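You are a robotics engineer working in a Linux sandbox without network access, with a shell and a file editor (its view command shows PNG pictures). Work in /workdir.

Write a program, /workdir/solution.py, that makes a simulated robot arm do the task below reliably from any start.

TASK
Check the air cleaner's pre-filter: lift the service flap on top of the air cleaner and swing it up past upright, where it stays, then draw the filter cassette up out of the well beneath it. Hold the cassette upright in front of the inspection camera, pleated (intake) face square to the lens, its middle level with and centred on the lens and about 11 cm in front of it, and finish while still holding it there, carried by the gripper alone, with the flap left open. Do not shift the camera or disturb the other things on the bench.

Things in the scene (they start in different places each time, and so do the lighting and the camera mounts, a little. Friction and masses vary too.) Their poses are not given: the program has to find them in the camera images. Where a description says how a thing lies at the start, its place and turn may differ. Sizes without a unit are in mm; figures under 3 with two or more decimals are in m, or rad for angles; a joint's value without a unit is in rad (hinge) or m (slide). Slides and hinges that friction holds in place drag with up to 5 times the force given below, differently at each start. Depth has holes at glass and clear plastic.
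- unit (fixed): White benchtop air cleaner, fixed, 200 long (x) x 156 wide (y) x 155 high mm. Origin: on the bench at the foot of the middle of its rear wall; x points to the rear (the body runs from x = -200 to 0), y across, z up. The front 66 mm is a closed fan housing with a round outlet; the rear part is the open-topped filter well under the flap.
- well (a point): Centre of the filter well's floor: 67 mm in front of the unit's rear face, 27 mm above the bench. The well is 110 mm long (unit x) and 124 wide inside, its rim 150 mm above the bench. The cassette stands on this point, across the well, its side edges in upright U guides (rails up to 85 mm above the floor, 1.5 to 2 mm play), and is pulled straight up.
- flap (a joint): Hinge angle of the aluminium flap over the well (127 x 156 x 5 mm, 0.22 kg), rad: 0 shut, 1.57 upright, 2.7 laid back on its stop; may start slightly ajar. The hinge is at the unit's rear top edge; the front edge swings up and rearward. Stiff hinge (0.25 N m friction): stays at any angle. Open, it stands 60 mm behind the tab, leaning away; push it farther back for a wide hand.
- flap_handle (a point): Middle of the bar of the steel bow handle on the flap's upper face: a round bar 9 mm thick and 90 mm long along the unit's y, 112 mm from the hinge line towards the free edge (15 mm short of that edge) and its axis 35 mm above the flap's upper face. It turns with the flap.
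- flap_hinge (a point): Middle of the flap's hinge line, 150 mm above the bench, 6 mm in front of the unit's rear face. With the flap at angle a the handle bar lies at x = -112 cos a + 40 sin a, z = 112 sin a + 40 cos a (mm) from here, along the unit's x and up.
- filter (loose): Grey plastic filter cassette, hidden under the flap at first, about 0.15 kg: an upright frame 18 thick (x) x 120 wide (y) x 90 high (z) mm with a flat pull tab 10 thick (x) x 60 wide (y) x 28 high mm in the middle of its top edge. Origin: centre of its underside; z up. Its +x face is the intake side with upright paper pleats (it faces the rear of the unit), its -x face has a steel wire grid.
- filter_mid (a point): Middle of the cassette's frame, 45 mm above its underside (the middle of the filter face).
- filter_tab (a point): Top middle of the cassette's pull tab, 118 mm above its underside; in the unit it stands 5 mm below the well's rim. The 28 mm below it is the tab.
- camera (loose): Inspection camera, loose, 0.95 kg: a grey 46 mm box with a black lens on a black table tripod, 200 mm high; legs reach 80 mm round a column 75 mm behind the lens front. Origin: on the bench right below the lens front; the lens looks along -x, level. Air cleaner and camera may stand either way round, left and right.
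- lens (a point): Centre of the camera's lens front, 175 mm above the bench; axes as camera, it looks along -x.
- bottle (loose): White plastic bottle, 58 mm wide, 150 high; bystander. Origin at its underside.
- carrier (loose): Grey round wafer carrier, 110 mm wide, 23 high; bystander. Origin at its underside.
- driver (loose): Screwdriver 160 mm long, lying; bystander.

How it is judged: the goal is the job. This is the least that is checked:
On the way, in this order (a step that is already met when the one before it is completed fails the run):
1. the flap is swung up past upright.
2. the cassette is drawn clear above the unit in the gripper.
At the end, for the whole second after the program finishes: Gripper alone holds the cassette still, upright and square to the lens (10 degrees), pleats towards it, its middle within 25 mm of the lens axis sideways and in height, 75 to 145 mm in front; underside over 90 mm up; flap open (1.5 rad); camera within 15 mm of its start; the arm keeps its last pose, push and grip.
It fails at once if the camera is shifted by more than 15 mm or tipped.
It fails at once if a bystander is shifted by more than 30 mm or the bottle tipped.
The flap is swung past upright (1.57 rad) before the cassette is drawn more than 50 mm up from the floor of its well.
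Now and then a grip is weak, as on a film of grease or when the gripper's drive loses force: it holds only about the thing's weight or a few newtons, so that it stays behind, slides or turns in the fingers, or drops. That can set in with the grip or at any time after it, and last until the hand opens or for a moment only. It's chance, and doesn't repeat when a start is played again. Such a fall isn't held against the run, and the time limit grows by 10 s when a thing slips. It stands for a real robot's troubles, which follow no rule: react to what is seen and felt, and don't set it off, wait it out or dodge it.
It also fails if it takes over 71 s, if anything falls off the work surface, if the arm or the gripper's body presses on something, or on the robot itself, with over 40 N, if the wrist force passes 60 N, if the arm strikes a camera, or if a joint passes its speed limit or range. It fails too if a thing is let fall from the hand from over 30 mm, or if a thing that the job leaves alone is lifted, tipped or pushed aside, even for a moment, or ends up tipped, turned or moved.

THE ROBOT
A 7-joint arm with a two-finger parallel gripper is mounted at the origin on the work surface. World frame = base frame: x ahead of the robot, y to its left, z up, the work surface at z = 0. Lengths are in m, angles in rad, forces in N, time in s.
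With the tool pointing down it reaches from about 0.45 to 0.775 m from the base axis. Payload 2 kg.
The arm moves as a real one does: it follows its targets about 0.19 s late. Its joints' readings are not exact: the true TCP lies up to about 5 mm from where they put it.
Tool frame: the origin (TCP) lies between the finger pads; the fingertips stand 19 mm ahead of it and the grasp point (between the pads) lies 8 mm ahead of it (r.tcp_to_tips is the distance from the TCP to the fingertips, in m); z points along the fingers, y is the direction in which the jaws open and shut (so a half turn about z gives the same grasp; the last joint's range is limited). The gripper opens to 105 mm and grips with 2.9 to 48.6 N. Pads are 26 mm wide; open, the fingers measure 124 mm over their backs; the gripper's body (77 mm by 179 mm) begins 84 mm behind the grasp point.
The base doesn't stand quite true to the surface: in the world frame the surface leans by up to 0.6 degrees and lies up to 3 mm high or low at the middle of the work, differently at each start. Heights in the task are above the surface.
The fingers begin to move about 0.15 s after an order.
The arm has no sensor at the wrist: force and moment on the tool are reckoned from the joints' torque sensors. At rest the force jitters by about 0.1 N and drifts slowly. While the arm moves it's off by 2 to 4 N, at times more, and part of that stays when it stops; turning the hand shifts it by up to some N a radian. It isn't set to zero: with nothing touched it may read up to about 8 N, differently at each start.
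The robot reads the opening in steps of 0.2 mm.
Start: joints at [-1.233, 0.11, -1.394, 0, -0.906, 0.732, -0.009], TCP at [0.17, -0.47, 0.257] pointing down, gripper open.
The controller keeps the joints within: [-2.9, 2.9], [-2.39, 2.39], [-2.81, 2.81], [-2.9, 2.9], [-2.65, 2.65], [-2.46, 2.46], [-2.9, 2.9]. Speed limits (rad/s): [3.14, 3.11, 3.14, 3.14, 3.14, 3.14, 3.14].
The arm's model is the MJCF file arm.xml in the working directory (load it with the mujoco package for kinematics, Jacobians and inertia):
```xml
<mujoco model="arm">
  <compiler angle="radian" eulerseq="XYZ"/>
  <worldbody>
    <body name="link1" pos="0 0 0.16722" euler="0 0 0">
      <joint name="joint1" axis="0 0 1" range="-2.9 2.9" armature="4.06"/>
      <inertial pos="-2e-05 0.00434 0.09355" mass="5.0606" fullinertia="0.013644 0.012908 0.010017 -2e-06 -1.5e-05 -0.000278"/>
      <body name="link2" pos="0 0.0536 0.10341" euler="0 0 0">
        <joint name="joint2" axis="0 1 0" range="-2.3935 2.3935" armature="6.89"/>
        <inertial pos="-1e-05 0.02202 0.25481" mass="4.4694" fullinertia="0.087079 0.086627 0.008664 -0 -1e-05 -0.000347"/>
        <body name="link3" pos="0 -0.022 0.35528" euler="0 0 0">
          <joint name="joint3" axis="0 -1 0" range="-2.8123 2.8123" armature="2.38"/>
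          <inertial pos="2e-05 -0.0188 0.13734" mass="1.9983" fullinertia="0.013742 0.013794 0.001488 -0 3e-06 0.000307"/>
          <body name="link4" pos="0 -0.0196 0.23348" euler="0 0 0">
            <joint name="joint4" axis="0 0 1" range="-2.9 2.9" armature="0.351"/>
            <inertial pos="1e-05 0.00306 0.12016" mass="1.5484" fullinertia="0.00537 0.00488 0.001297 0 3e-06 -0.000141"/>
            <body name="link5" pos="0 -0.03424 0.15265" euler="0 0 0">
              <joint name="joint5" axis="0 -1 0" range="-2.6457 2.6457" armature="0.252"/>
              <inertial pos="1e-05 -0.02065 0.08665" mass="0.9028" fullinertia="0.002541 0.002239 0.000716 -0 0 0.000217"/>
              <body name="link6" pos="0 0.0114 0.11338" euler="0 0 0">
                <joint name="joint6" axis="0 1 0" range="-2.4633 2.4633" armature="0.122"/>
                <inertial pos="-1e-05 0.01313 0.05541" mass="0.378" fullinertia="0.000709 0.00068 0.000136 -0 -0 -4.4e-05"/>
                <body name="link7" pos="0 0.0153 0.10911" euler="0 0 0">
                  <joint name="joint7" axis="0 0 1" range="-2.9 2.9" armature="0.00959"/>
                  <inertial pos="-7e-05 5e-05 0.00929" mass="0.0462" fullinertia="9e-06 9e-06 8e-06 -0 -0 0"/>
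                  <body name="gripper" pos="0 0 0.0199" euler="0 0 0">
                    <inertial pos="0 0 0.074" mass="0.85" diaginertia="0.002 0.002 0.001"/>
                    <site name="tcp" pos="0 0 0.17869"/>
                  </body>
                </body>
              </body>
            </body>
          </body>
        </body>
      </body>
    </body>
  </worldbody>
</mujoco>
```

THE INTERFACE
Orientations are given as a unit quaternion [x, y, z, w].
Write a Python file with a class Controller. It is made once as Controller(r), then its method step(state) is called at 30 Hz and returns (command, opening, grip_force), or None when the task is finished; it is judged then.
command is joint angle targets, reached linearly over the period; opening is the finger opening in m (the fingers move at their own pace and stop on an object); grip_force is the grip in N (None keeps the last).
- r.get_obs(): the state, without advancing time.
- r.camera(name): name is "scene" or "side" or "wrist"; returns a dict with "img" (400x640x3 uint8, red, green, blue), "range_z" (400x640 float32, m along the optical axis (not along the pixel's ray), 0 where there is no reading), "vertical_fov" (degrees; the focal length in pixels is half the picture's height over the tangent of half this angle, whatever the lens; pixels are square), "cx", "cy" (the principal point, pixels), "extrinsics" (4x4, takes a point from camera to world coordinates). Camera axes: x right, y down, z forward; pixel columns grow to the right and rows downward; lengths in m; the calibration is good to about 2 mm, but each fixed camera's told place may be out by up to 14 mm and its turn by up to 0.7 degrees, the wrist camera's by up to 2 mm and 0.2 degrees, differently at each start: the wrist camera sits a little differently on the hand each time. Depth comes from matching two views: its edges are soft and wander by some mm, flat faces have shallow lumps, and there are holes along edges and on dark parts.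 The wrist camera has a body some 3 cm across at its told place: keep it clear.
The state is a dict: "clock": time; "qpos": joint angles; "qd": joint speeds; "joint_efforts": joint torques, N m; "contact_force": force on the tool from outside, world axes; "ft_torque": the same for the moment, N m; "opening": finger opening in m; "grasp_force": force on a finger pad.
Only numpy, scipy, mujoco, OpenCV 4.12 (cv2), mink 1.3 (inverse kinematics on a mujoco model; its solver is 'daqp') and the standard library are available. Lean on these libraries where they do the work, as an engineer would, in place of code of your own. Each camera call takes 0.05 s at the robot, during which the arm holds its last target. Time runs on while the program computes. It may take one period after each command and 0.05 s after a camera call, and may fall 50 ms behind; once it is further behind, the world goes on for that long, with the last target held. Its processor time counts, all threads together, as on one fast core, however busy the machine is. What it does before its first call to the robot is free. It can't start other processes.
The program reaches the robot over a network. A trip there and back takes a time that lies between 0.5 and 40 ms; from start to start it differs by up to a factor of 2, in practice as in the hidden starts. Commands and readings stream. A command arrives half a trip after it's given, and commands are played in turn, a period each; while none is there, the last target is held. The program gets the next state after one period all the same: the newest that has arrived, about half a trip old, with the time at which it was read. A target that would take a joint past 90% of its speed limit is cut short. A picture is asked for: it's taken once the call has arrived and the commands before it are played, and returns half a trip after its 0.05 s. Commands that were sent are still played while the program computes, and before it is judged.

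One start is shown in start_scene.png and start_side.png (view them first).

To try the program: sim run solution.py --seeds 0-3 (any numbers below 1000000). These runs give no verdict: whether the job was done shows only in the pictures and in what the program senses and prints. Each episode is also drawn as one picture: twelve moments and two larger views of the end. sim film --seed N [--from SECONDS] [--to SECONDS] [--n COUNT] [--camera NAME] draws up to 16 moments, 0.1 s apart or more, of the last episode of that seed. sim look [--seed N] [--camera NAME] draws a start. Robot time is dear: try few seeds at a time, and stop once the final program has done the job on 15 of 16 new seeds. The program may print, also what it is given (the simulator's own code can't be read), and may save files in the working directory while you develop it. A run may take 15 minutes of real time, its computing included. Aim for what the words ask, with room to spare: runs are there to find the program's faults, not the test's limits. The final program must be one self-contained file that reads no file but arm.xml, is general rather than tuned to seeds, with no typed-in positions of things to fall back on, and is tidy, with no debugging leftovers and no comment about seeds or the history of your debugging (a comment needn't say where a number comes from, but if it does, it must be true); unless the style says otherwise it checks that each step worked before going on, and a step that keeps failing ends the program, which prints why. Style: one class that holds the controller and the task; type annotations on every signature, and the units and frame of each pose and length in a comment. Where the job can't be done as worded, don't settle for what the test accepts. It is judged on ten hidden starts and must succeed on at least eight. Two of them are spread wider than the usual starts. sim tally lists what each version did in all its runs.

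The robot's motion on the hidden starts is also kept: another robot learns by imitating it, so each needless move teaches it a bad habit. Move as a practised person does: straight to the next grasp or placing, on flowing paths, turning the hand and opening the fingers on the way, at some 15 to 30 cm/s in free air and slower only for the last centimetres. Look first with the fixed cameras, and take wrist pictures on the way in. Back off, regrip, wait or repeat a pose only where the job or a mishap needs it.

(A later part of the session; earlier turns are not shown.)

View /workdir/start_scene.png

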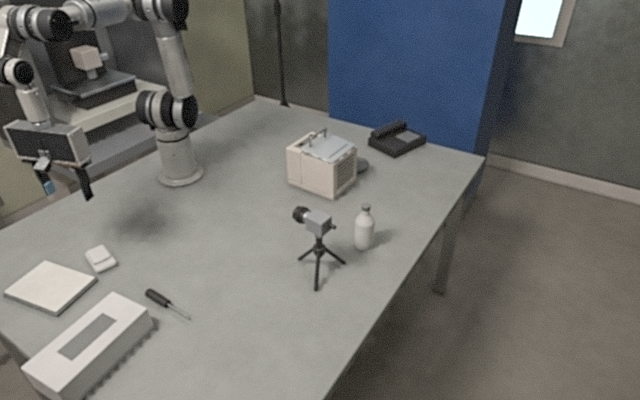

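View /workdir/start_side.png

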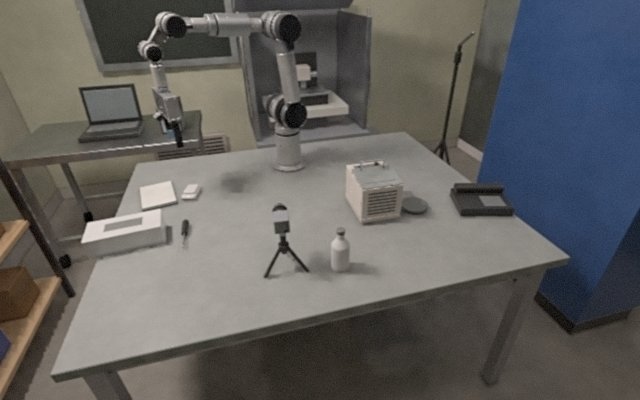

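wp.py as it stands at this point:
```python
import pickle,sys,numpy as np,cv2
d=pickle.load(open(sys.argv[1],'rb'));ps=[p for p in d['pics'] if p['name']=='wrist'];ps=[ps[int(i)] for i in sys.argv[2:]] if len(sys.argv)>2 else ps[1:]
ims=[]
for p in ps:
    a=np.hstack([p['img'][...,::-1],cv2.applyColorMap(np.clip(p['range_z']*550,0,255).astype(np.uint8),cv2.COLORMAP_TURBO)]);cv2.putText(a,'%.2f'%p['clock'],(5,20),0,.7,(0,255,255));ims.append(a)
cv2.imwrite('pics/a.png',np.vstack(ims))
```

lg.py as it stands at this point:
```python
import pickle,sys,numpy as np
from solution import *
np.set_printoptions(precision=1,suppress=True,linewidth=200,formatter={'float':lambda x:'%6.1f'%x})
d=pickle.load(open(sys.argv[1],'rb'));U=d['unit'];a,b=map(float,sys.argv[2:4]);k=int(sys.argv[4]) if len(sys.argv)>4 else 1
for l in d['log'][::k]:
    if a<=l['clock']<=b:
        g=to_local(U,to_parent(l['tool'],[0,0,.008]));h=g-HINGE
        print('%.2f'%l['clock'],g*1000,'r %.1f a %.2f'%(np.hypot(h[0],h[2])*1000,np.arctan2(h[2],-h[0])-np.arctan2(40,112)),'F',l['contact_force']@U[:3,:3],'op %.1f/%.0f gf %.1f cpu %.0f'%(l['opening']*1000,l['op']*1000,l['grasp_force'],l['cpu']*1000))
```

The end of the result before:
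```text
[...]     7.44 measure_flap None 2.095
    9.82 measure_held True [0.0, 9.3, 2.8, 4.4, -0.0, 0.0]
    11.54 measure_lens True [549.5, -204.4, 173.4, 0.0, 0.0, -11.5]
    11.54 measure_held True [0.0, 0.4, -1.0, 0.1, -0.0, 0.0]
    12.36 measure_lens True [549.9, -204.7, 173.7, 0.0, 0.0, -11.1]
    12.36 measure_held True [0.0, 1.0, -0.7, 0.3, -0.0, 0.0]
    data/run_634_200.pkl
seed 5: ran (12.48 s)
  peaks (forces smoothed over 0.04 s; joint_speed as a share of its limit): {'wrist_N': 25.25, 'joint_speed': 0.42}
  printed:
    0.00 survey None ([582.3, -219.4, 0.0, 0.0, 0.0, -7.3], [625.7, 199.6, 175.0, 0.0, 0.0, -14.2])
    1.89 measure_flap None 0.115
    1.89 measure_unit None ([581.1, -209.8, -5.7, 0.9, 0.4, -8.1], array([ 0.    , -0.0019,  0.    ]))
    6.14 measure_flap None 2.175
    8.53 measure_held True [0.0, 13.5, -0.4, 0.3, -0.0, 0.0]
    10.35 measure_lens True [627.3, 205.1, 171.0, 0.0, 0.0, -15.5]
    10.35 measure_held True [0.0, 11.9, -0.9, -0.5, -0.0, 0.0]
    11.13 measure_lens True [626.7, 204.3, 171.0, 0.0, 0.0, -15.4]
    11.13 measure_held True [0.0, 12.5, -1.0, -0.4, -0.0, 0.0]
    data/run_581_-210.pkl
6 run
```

```bash
cd /workdir; cat solution.py hook.py > dev.py; cat >> dev.py <<'E'
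def _pc(s):
    goal=s.showing_pose();high=s.lead[2,3];st=s.lead.copy()
    yield from s.move(moved(goal,(0,0,.03)),FAST,via=[[*s.lead[:2,3],high+.015],[*goal[:2,3],high]],stop=lambda:np.linalg.norm(s.tool()[:2,3]-st[:2,3])>.14)
    s.opening=.03
    for i in range(8): yield
    p=s.tool()[:3,3]
    yield from s.move(pose((p[0],p[1]+.06,.33))@hand_at((0,0,0)),FAST)
    for i in range(20): yield
    s.wrist_cloud();s.fixed_cloud()
    yield from s.move(moved(s.lead,(0,0,-.08)),FAST)
    for i in range(20): yield
    s.wrist_cloud()
Controller.present_cassette=_pc
E
sim run dev.py --seeds 0-1 | grep -v -e measure -e survey; python wp.py data/run_616_181.pkl -2 -1; mv pics/a.png pics/b.png; python wp.py data/run_595_-203.pkl -2 -1; python -c "
import cv2,numpy as np;cv2.imwrite('pics/a.png',np.vstack([cv2.imread('pics/b.png'),cv2.imread('pics/a.png')]))"
```

View /workdir/pics/a.png

```text
seed 0: ran (14.63 s)
  peaks (forces smoothed over 0.04 s; joint_speed as a share of its limit): {'wrist_N': 20.04, 'joint_speed': 0.41}
  printed:
    data/run_616_181.pkl
seed 1: ran (13.03 s)
  peaks (forces smoothed over 0.04 s; joint_speed as a share of its limit): {'wrist_N': 17.63, 'joint_speed': 0.4}
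  printed:
    data/run_595_-203.pkl
seed 0 drawn, picture: /workdir/pics/film_31_0.png
seed 1 drawn, picture: /workdir/pics/film_31_1.png
2 run
```

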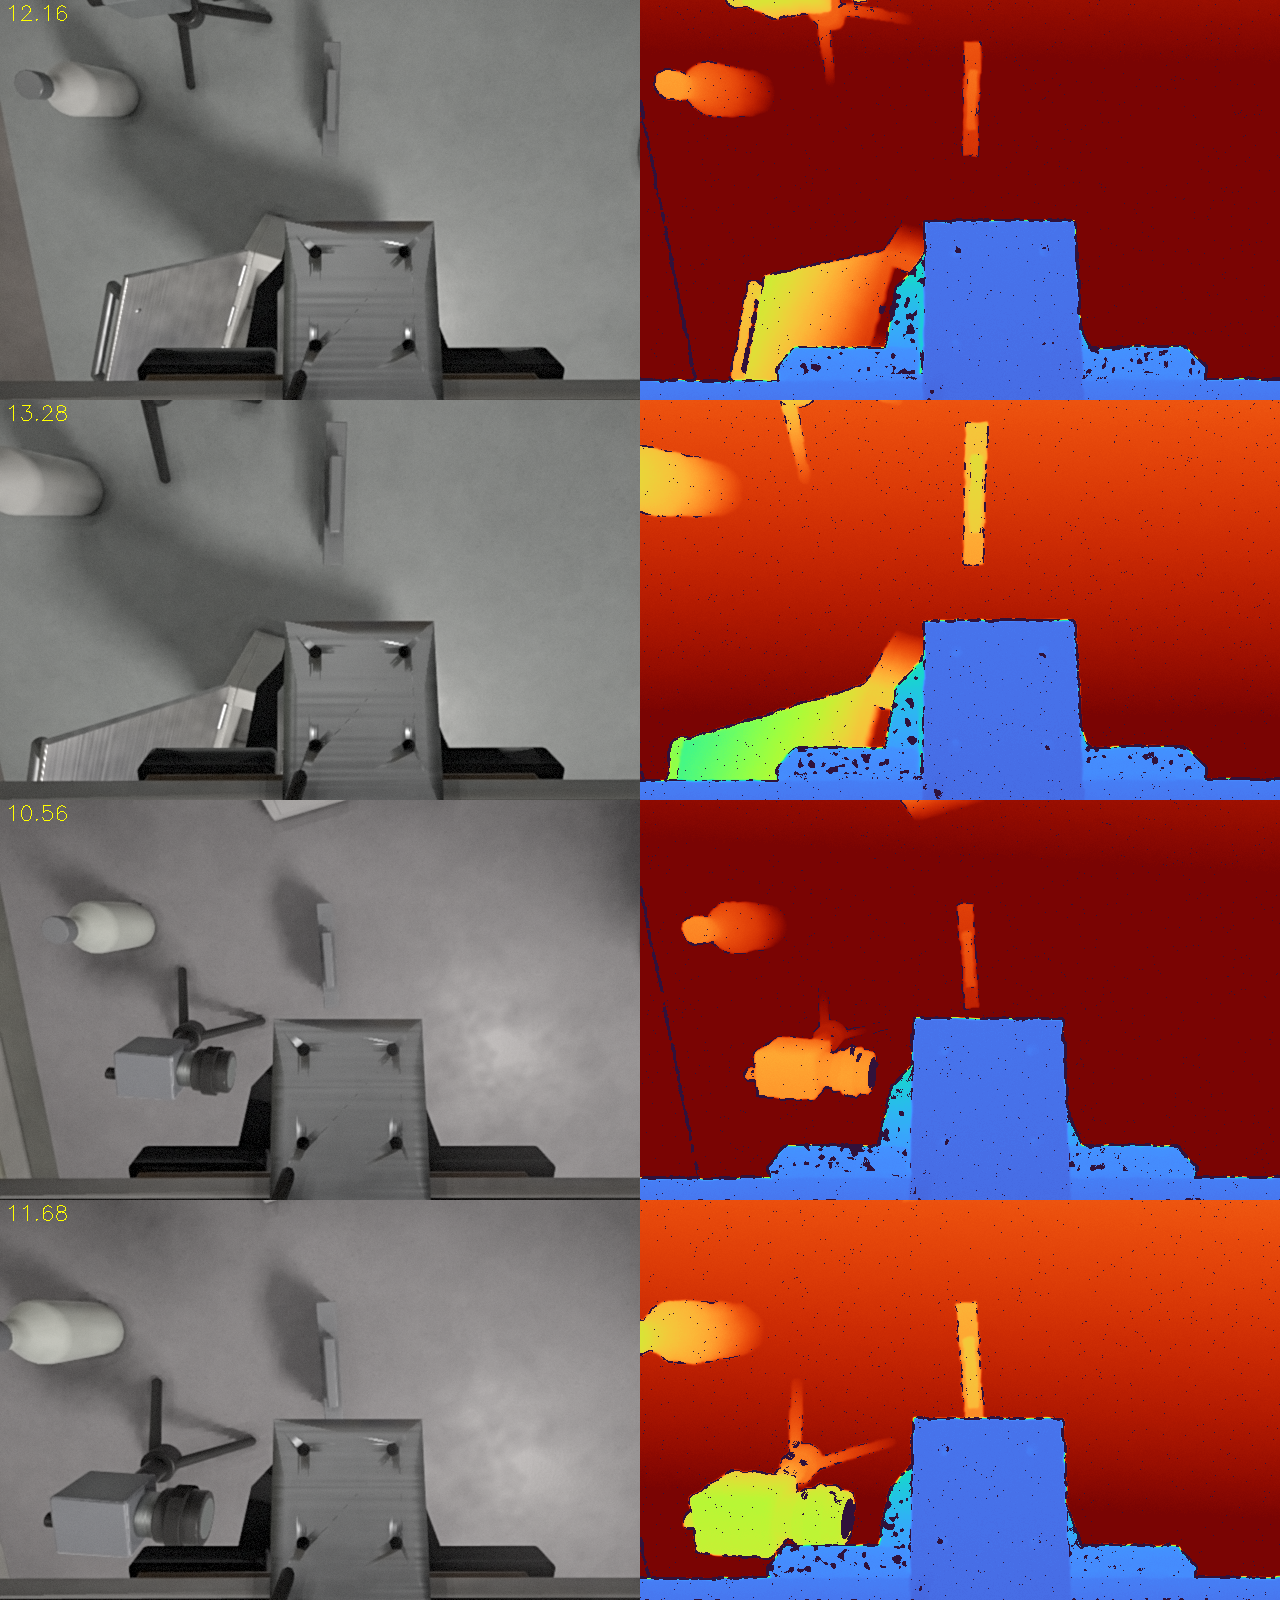

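```bash
cd /workdir; cp data/run_616_181.pkl data/drop_a.pkl; cp data/run_595_-203.pkl data/drop_b.pkl; for mode in 1 -1 0; do cat solution.py hook.py > dev.py; cat >> dev.py <<E
def _pc(s):
    goal=s.showing_pose();high=s.lead[2,3];st=s.lead.copy();mode=$mode
    if mode:
        yield from s.move(moved(st,(-.06,.2,0)),FAST)
        yield from s.move(moved(s.lead,(0.02*mode,0,-.12))@pose(turn=(0.35*mode,0,0)),FAST)
        yield from s.settle()
    else:
        yield from s.move(moved(goal,(0,0,.03)),FAST,via=[[*s.lead[:2,3],high+.015],[*goal[:2,3],high]],stop=lambda:np.linalg.norm(s.tool()[:2,3]-st[:2,3])>.015)
    s.opening=.05
    for i in range(12): yield
    p=s.tool()[:3,3]
    yield from s.move(pose((p[0],p[1]+.08,.33))@hand_at((0,0,0)),FAST)
    for i in range(20): yield
    s.wrist_cloud();s.fixed_cloud()
    yield from s.move(moved(s.lead,(0,0,-.08 if mode else 0)),FAST)
    for i in range(20): yield
    s.wrist_cloud()
Controller.present_cassette=_pc
E
sim run dev.py --seeds 1 | grep -v -e measure -e survey; cp data/run_595_-203.pkl data/drop_$mode.pkl; python wp.py data/run_595_-203.pkl -1; mv pics/a.png pics/m$mode.png; done; python -c "
import cv2,numpy as np;cv2.imwrite('pics/a.png',np.vstack([cv2.imread(f'pics/m{i}.png') for i in (1,-1,0)]))"
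```

View /workdir/pics/a.png

```text
seed 1: ran (14.6 s)
  peaks (forces smoothed over 0.04 s; joint_speed as a share of its limit): {'wrist_N': 17.63, 'joint_speed': 0.4}
  printed:
    data/run_595_-203.pkl
seed 1 drawn, picture: /workdir/pics/film_32_1.png
1 run
seed 1: ran (14.6 s)
  peaks (forces smoothed over 0.04 s; joint_speed as a share of its limit): {'wrist_N': 17.63, 'joint_speed': 0.4}
  printed:
    data/run_595_-203.pkl
seed 1 drawn, picture: /workdir/pics/film_33_1.png
1 run
seed 1: ran (12.53 s)
  peaks (forces smoothed over 0.04 s; joint_speed as a share of its limit): {'wrist_N': 17.63, 'joint_speed': 0.4}
  printed:
    data/run_595_-203.pkl
seed 1 drawn, picture: /workdir/pics/film_34_1.png
1 run
```

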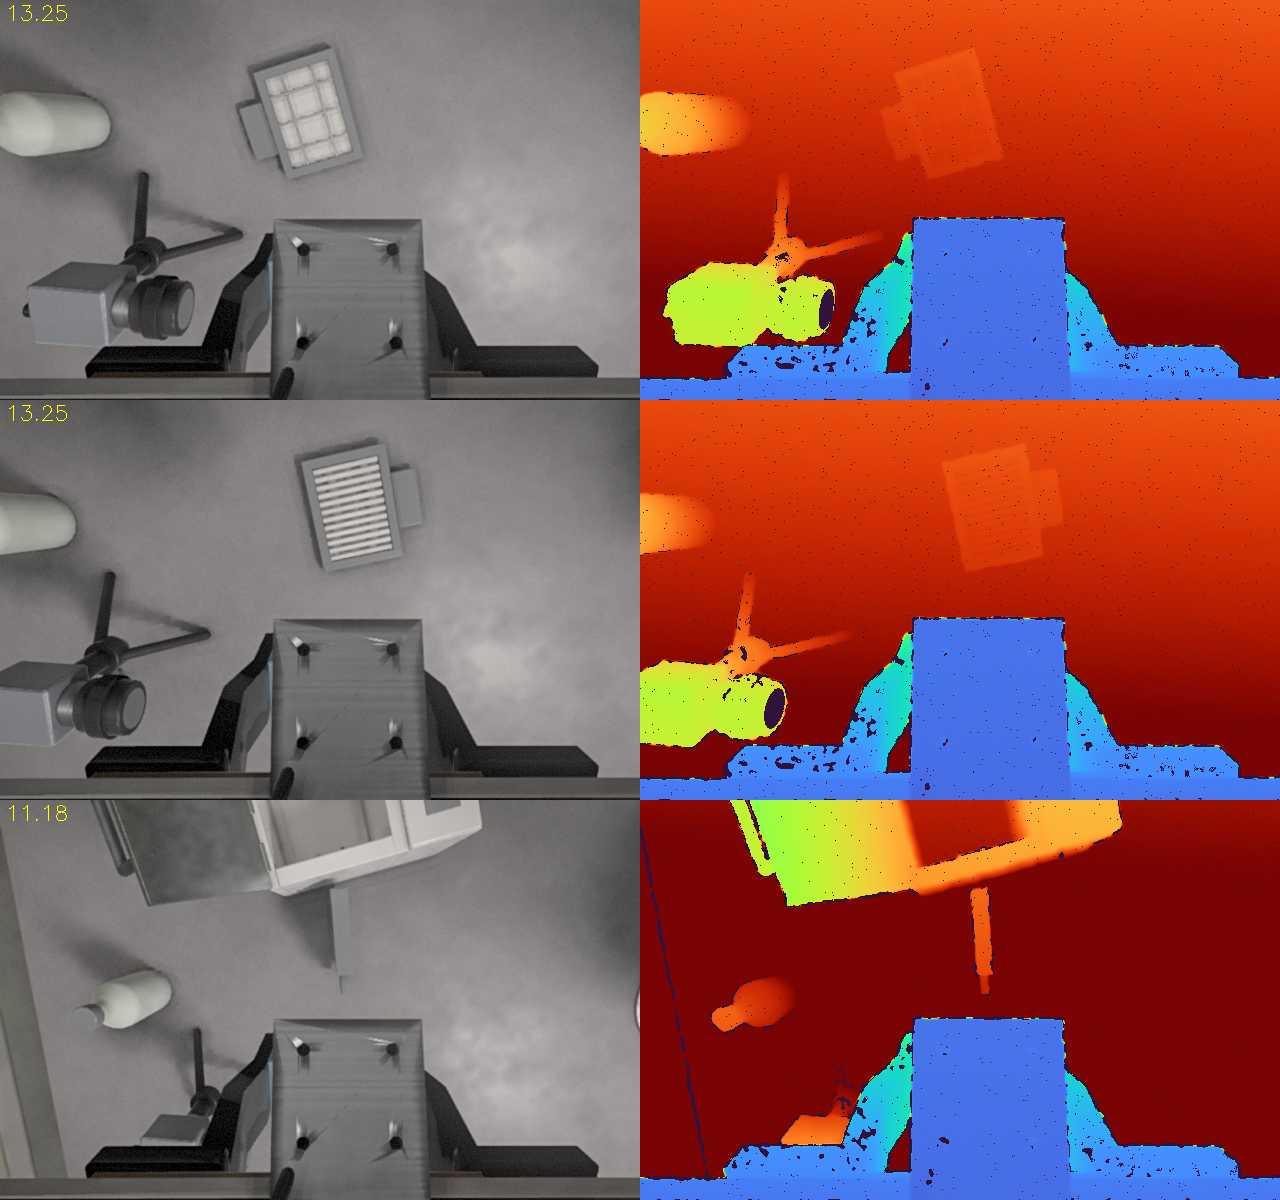

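```bash
cd /workdir; python lg.py data/run_634_200.pkl 5.9 7.5 2; echo; python lg.py data/run_592_185.pkl 4.3 7.3 3; python -c "import scipy;print(scipy.__version__)"
```

```bash
cd /workdir; sim film --seed 4 --from 6.3 --to 7.1 --n 6 --camera wrist
```

```text
5.94 [  41.7    2.6  252.7] r 113.2 a 1.66 F [  -9.4    3.6    2.8] op 8.6/0 gf 20.0 cpu 1
6.01 [  51.3    2.6  248.1] r 113.6 a 1.76 F [  -8.0    4.2    1.6] op 8.6/0 gf 20.0 cpu 0
6.08 [  60.3    2.6  242.6] r 113.9 a 1.85 F [  -6.8    3.9    1.1] op 8.6/0 gf 20.0 cpu 0
6.14 [  68.6    2.6  236.3] r 114.1 a 1.94 F [  -6.6    3.8    1.0] op 8.6/0 gf 20.0 cpu 1
6.21 [  75.7    2.5  229.9] r 114.3 a 2.02 F [  -5.8    4.3    1.7] op 8.6/0 gf 20.0 cpu 0
6.28 [  81.2    2.5  224.2] r 114.5 a 2.09 F [  -6.0    4.1    2.6] op 8.6/0 gf 20.0 cpu 0
6.34 [  84.9    2.5  219.9] r 114.7 a 2.14 F [  -6.2    3.1    2.8] op 8.6/18 gf 20.0 cpu 1
6.41 [  87.1    2.5  217.4] r 114.9 a 2.17 F [  -8.9    1.4    1.1] op 8.6/18 gf 20.0 cpu 2
6.47 [  88.4    2.5  216.0] r 115.2 a 2.19 F [  -6.5   -0.4    0.2] op 9.3/18 gf 0.8 cpu 0
6.54 [  89.8    1.9  216.0] r 116.3 a 2.19 F [  -4.8   -2.1    0.3] op 15.1/18 gf 0.0 cpu 1
6.61 [  90.5    1.1  217.3] r 117.6 a 2.19 F [  -4.9   -2.1    0.3] op 17.2/18 gf 0.0 cpu 0
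6.67 [  91.9    1.0  219.6] r 120.1 a 2.18 F [  -4.2   -2.2   -0.7] op 17.9/18 gf 0.0 cpu 2
6.74 [  92.9    0.9  223.6] r 123.2 a 2.16 F [  -3.2   -1.8   -0.7] op 17.9/18 gf 0.0 cpu 0
6.81 [  92.3    0.2  229.3] r 126.4 a 2.12 F [  -3.3   -1.0   -1.2] op 17.9/18 gf 0.0 cpu 0
6.88 [  91.5   -0.5  236.8] r 130.5 a 2.07 F [  -3.0   -1.7   -1.8] op 17.9/18 gf 0.0 cpu 0
6.94 [  91.3   -0.7  246.0] r 136.7 a 2.02 F [  -2.8   -1.1   -1.1] op 17.9/18 gf 0.0 cpu 0
7.01 [  90.8   -1.0  255.2] r 143.0 a 1.97 F [  -3.2   -1.3   -0.6] op 17.9/18 gf 0.0 cpu 0
7.08 [  85.5   -2.8  262.9] r 145.3 a 1.91 F [  -1.1   -2.0   -6.9] op 17.9/18 gf 1.9 cpu 0
7.14 [  77.3   -2.5  272.9] r 148.5 a 1.82 F [  -1.5   -0.4   -0.9] op 17.9/18 gf 0.0 cpu 1
7.21 [  64.3   -2.2  282.2] r 149.7 a 1.72 F [  -2.4   -0.3   -0.8] op 17.9/18 gf 0.0 cpu 0
7.28 [  49.0   -1.5  289.3] r 149.8 a 1.60 F [  -2.4   -0.1   -0.2] op 17.9/18 gf 0.0 cpu 0
7.34 [  32.1   -0.8  293.5] r 148.5 a 1.49 F [  -3.3    1.1   -0.9] op 17.9/18 gf 0.0 cpu 0
7.41 [  14.6   -0.2  294.6] r 146.0 a 1.37 F [  -4.3   -0.1   -1.3] op 17.9/18 gf 0.0 cpu 0

4.31 [-114.0    0.5  193.3] r 116.4 a 0.04 F [   0.7   -2.1   -2.6] op 9.8/0 gf 0.0 cpu 0
4.41 [-114.0    0.5  193.2] r 116.3 a 0.04 F [  -0.6   -2.7    6.3] op 8.6/0 gf 20.0 cpu 0
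4.51 [-114.1    0.5  193.1] r 116.3 a 0.04 F [  -1.3   -2.8    6.5] op 8.6/0 gf 20.0 cpu 0
4.61 [-114.2    0.5  192.7] r 116.3 a 0.03 F [  -3.3   -2.8    7.7] op 8.6/0 gf 20.0 cpu 1
4.71 [-114.2    0.4  192.9] r 116.4 a 0.03 F [  -2.5    1.2  -11.5] op 8.6/0 gf 20.0 cpu 2
4.81 [-111.7    0.4  198.3] r 116.2 a 0.09 F [  -4.6    3.1  -13.7] op 8.6/0 gf 20.0 cpu 0
4.91 [-106.2    0.5  208.6] r 116.1 a 0.19 F [  -9.1    2.5  -11.5] op 8.6/0 gf 20.0 cpu 0
5.01 [ -98.3    0.6  220.2] r 116.0 a 0.31 F [ -13.1    3.1   -8.8] op 8.6/0 gf 20.0 cpu 0
5.11 [ -88.6    0.8  231.4] r 116.0 a 0.44 F [ -16.0    1.8   -3.9] op 8.6/0 gf 20.0 cpu 0
5.21 [ -77.1    0.9  241.7] r 116.1 a 0.57 F [ -19.9    0.5    2.7] op 8.6/0 gf 20.0 cpu 0
5.31 [ -64.0    1.1  250.9] r 116.4 a 0.71 F [ -20.8    0.6    8.3] op 8.6/0 gf 20.0 cpu 0
5.41 [ -49.6    1.2  258.3] r 116.8 a 0.84 F [ -20.7    1.5   14.1] op 8.6/0 gf 20.0 cpu 1
5.51 [ -34.5    1.3  263.7] r 117.2 a 0.98 F [ -19.1    1.0   18.0] op 8.6/0 gf 20.0 cpu 1
5.61 [ -16.6    1.5  266.4] r 116.8 a 1.14 F [ -13.5    1.1   12.4] op 8.6/0 gf 20.0 cpu 1
5.71 [   0.6    1.6  266.2] r 116.4 a 1.28 F [  -9.9    0.5   11.0] op 8.6/0 gf 20.0 cpu 0
5.81 [  17.0    1.8  263.7] r 116.0 a 1.43 F [  -8.9    1.3    8.5] op 8.6/0 gf 20.0 cpu 2
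5.91 [  32.4    1.9  259.1] r 115.6 a 1.57 F [  -8.8    2.8    6.2] op 8.6/0 gf 20.0 cpu 0
6.01 [  46.9    2.0  252.6] r 115.4 a 1.70 F [  -7.9    3.6    4.3] op 8.6/0 gf 20.0 cpu 0
6.11 [  60.3    2.1  244.3] r 115.3 a 1.84 F [  -7.0    4.3    2.8] op 8.6/0 gf 20.0 cpu 0
6.21 [  72.1    2.1  234.8] r 115.3 a 1.97 F [  -6.3    3.5    2.4] op 8.6/0 gf 20.0 cpu 1
6.31 [  80.8    2.2  226.0] r 115.3 a 2.08 F [  -4.0    2.7    1.1] op 8.6/0 gf 20.0 cpu 0
6.41 [  85.9    2.2  220.4] r 115.8 a 2.14 F [  -6.2    2.8   -0.2] op 8.6/18 gf 20.0 cpu 0
6.51 [  88.2    2.2  217.9] r 116.2 a 2.17 F [  -5.2    0.5   -0.6] op 9.3/18 gf 3.3 cpu 1
6.61 [  91.4    1.6  217.6] r 118.5 a 2.19 F [  -0.3   -2.5   -6.1] op 16.5/18 gf 0.0 cpu 0
6.71 [  92.4    0.8  219.7] r 120.6 a 2.18 F [   0.0   -2.8   -6.8] op 17.9/18 gf 0.0 cpu 3
6.81 [  93.8    1.0  225.8] r 125.3 a 2.15 F [   0.3   -2.2   -7.2] op 17.9/18 gf 0.4 cpu 0
6.91 [  95.4    0.9  236.8] r 133.5 a 2.09 F [   0.2   -1.6   -6.7] op 17.9/18 gf 0.0 cpu 0
7.01 [  96.1    1.1  250.6] r 143.3 a 2.02 F [   0.7   -2.4   -3.0] op 17.9/18 gf 0.0 cpu 0
7.11 [  89.5   -2.6  263.0] r 147.9 a 1.93 F [  -0.0   -3.2   -5.5] op 17.9/18 gf 0.0 cpu 0
7.21 [  76.5   -2.8  278.6] r 152.8 a 1.80 F [  -1.1   -1.9   -4.0] op 17.9/18 gf 0.0 cpu 0
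1.16.1
```

```text
picture: /workdir/pics/part_0_4.png
```

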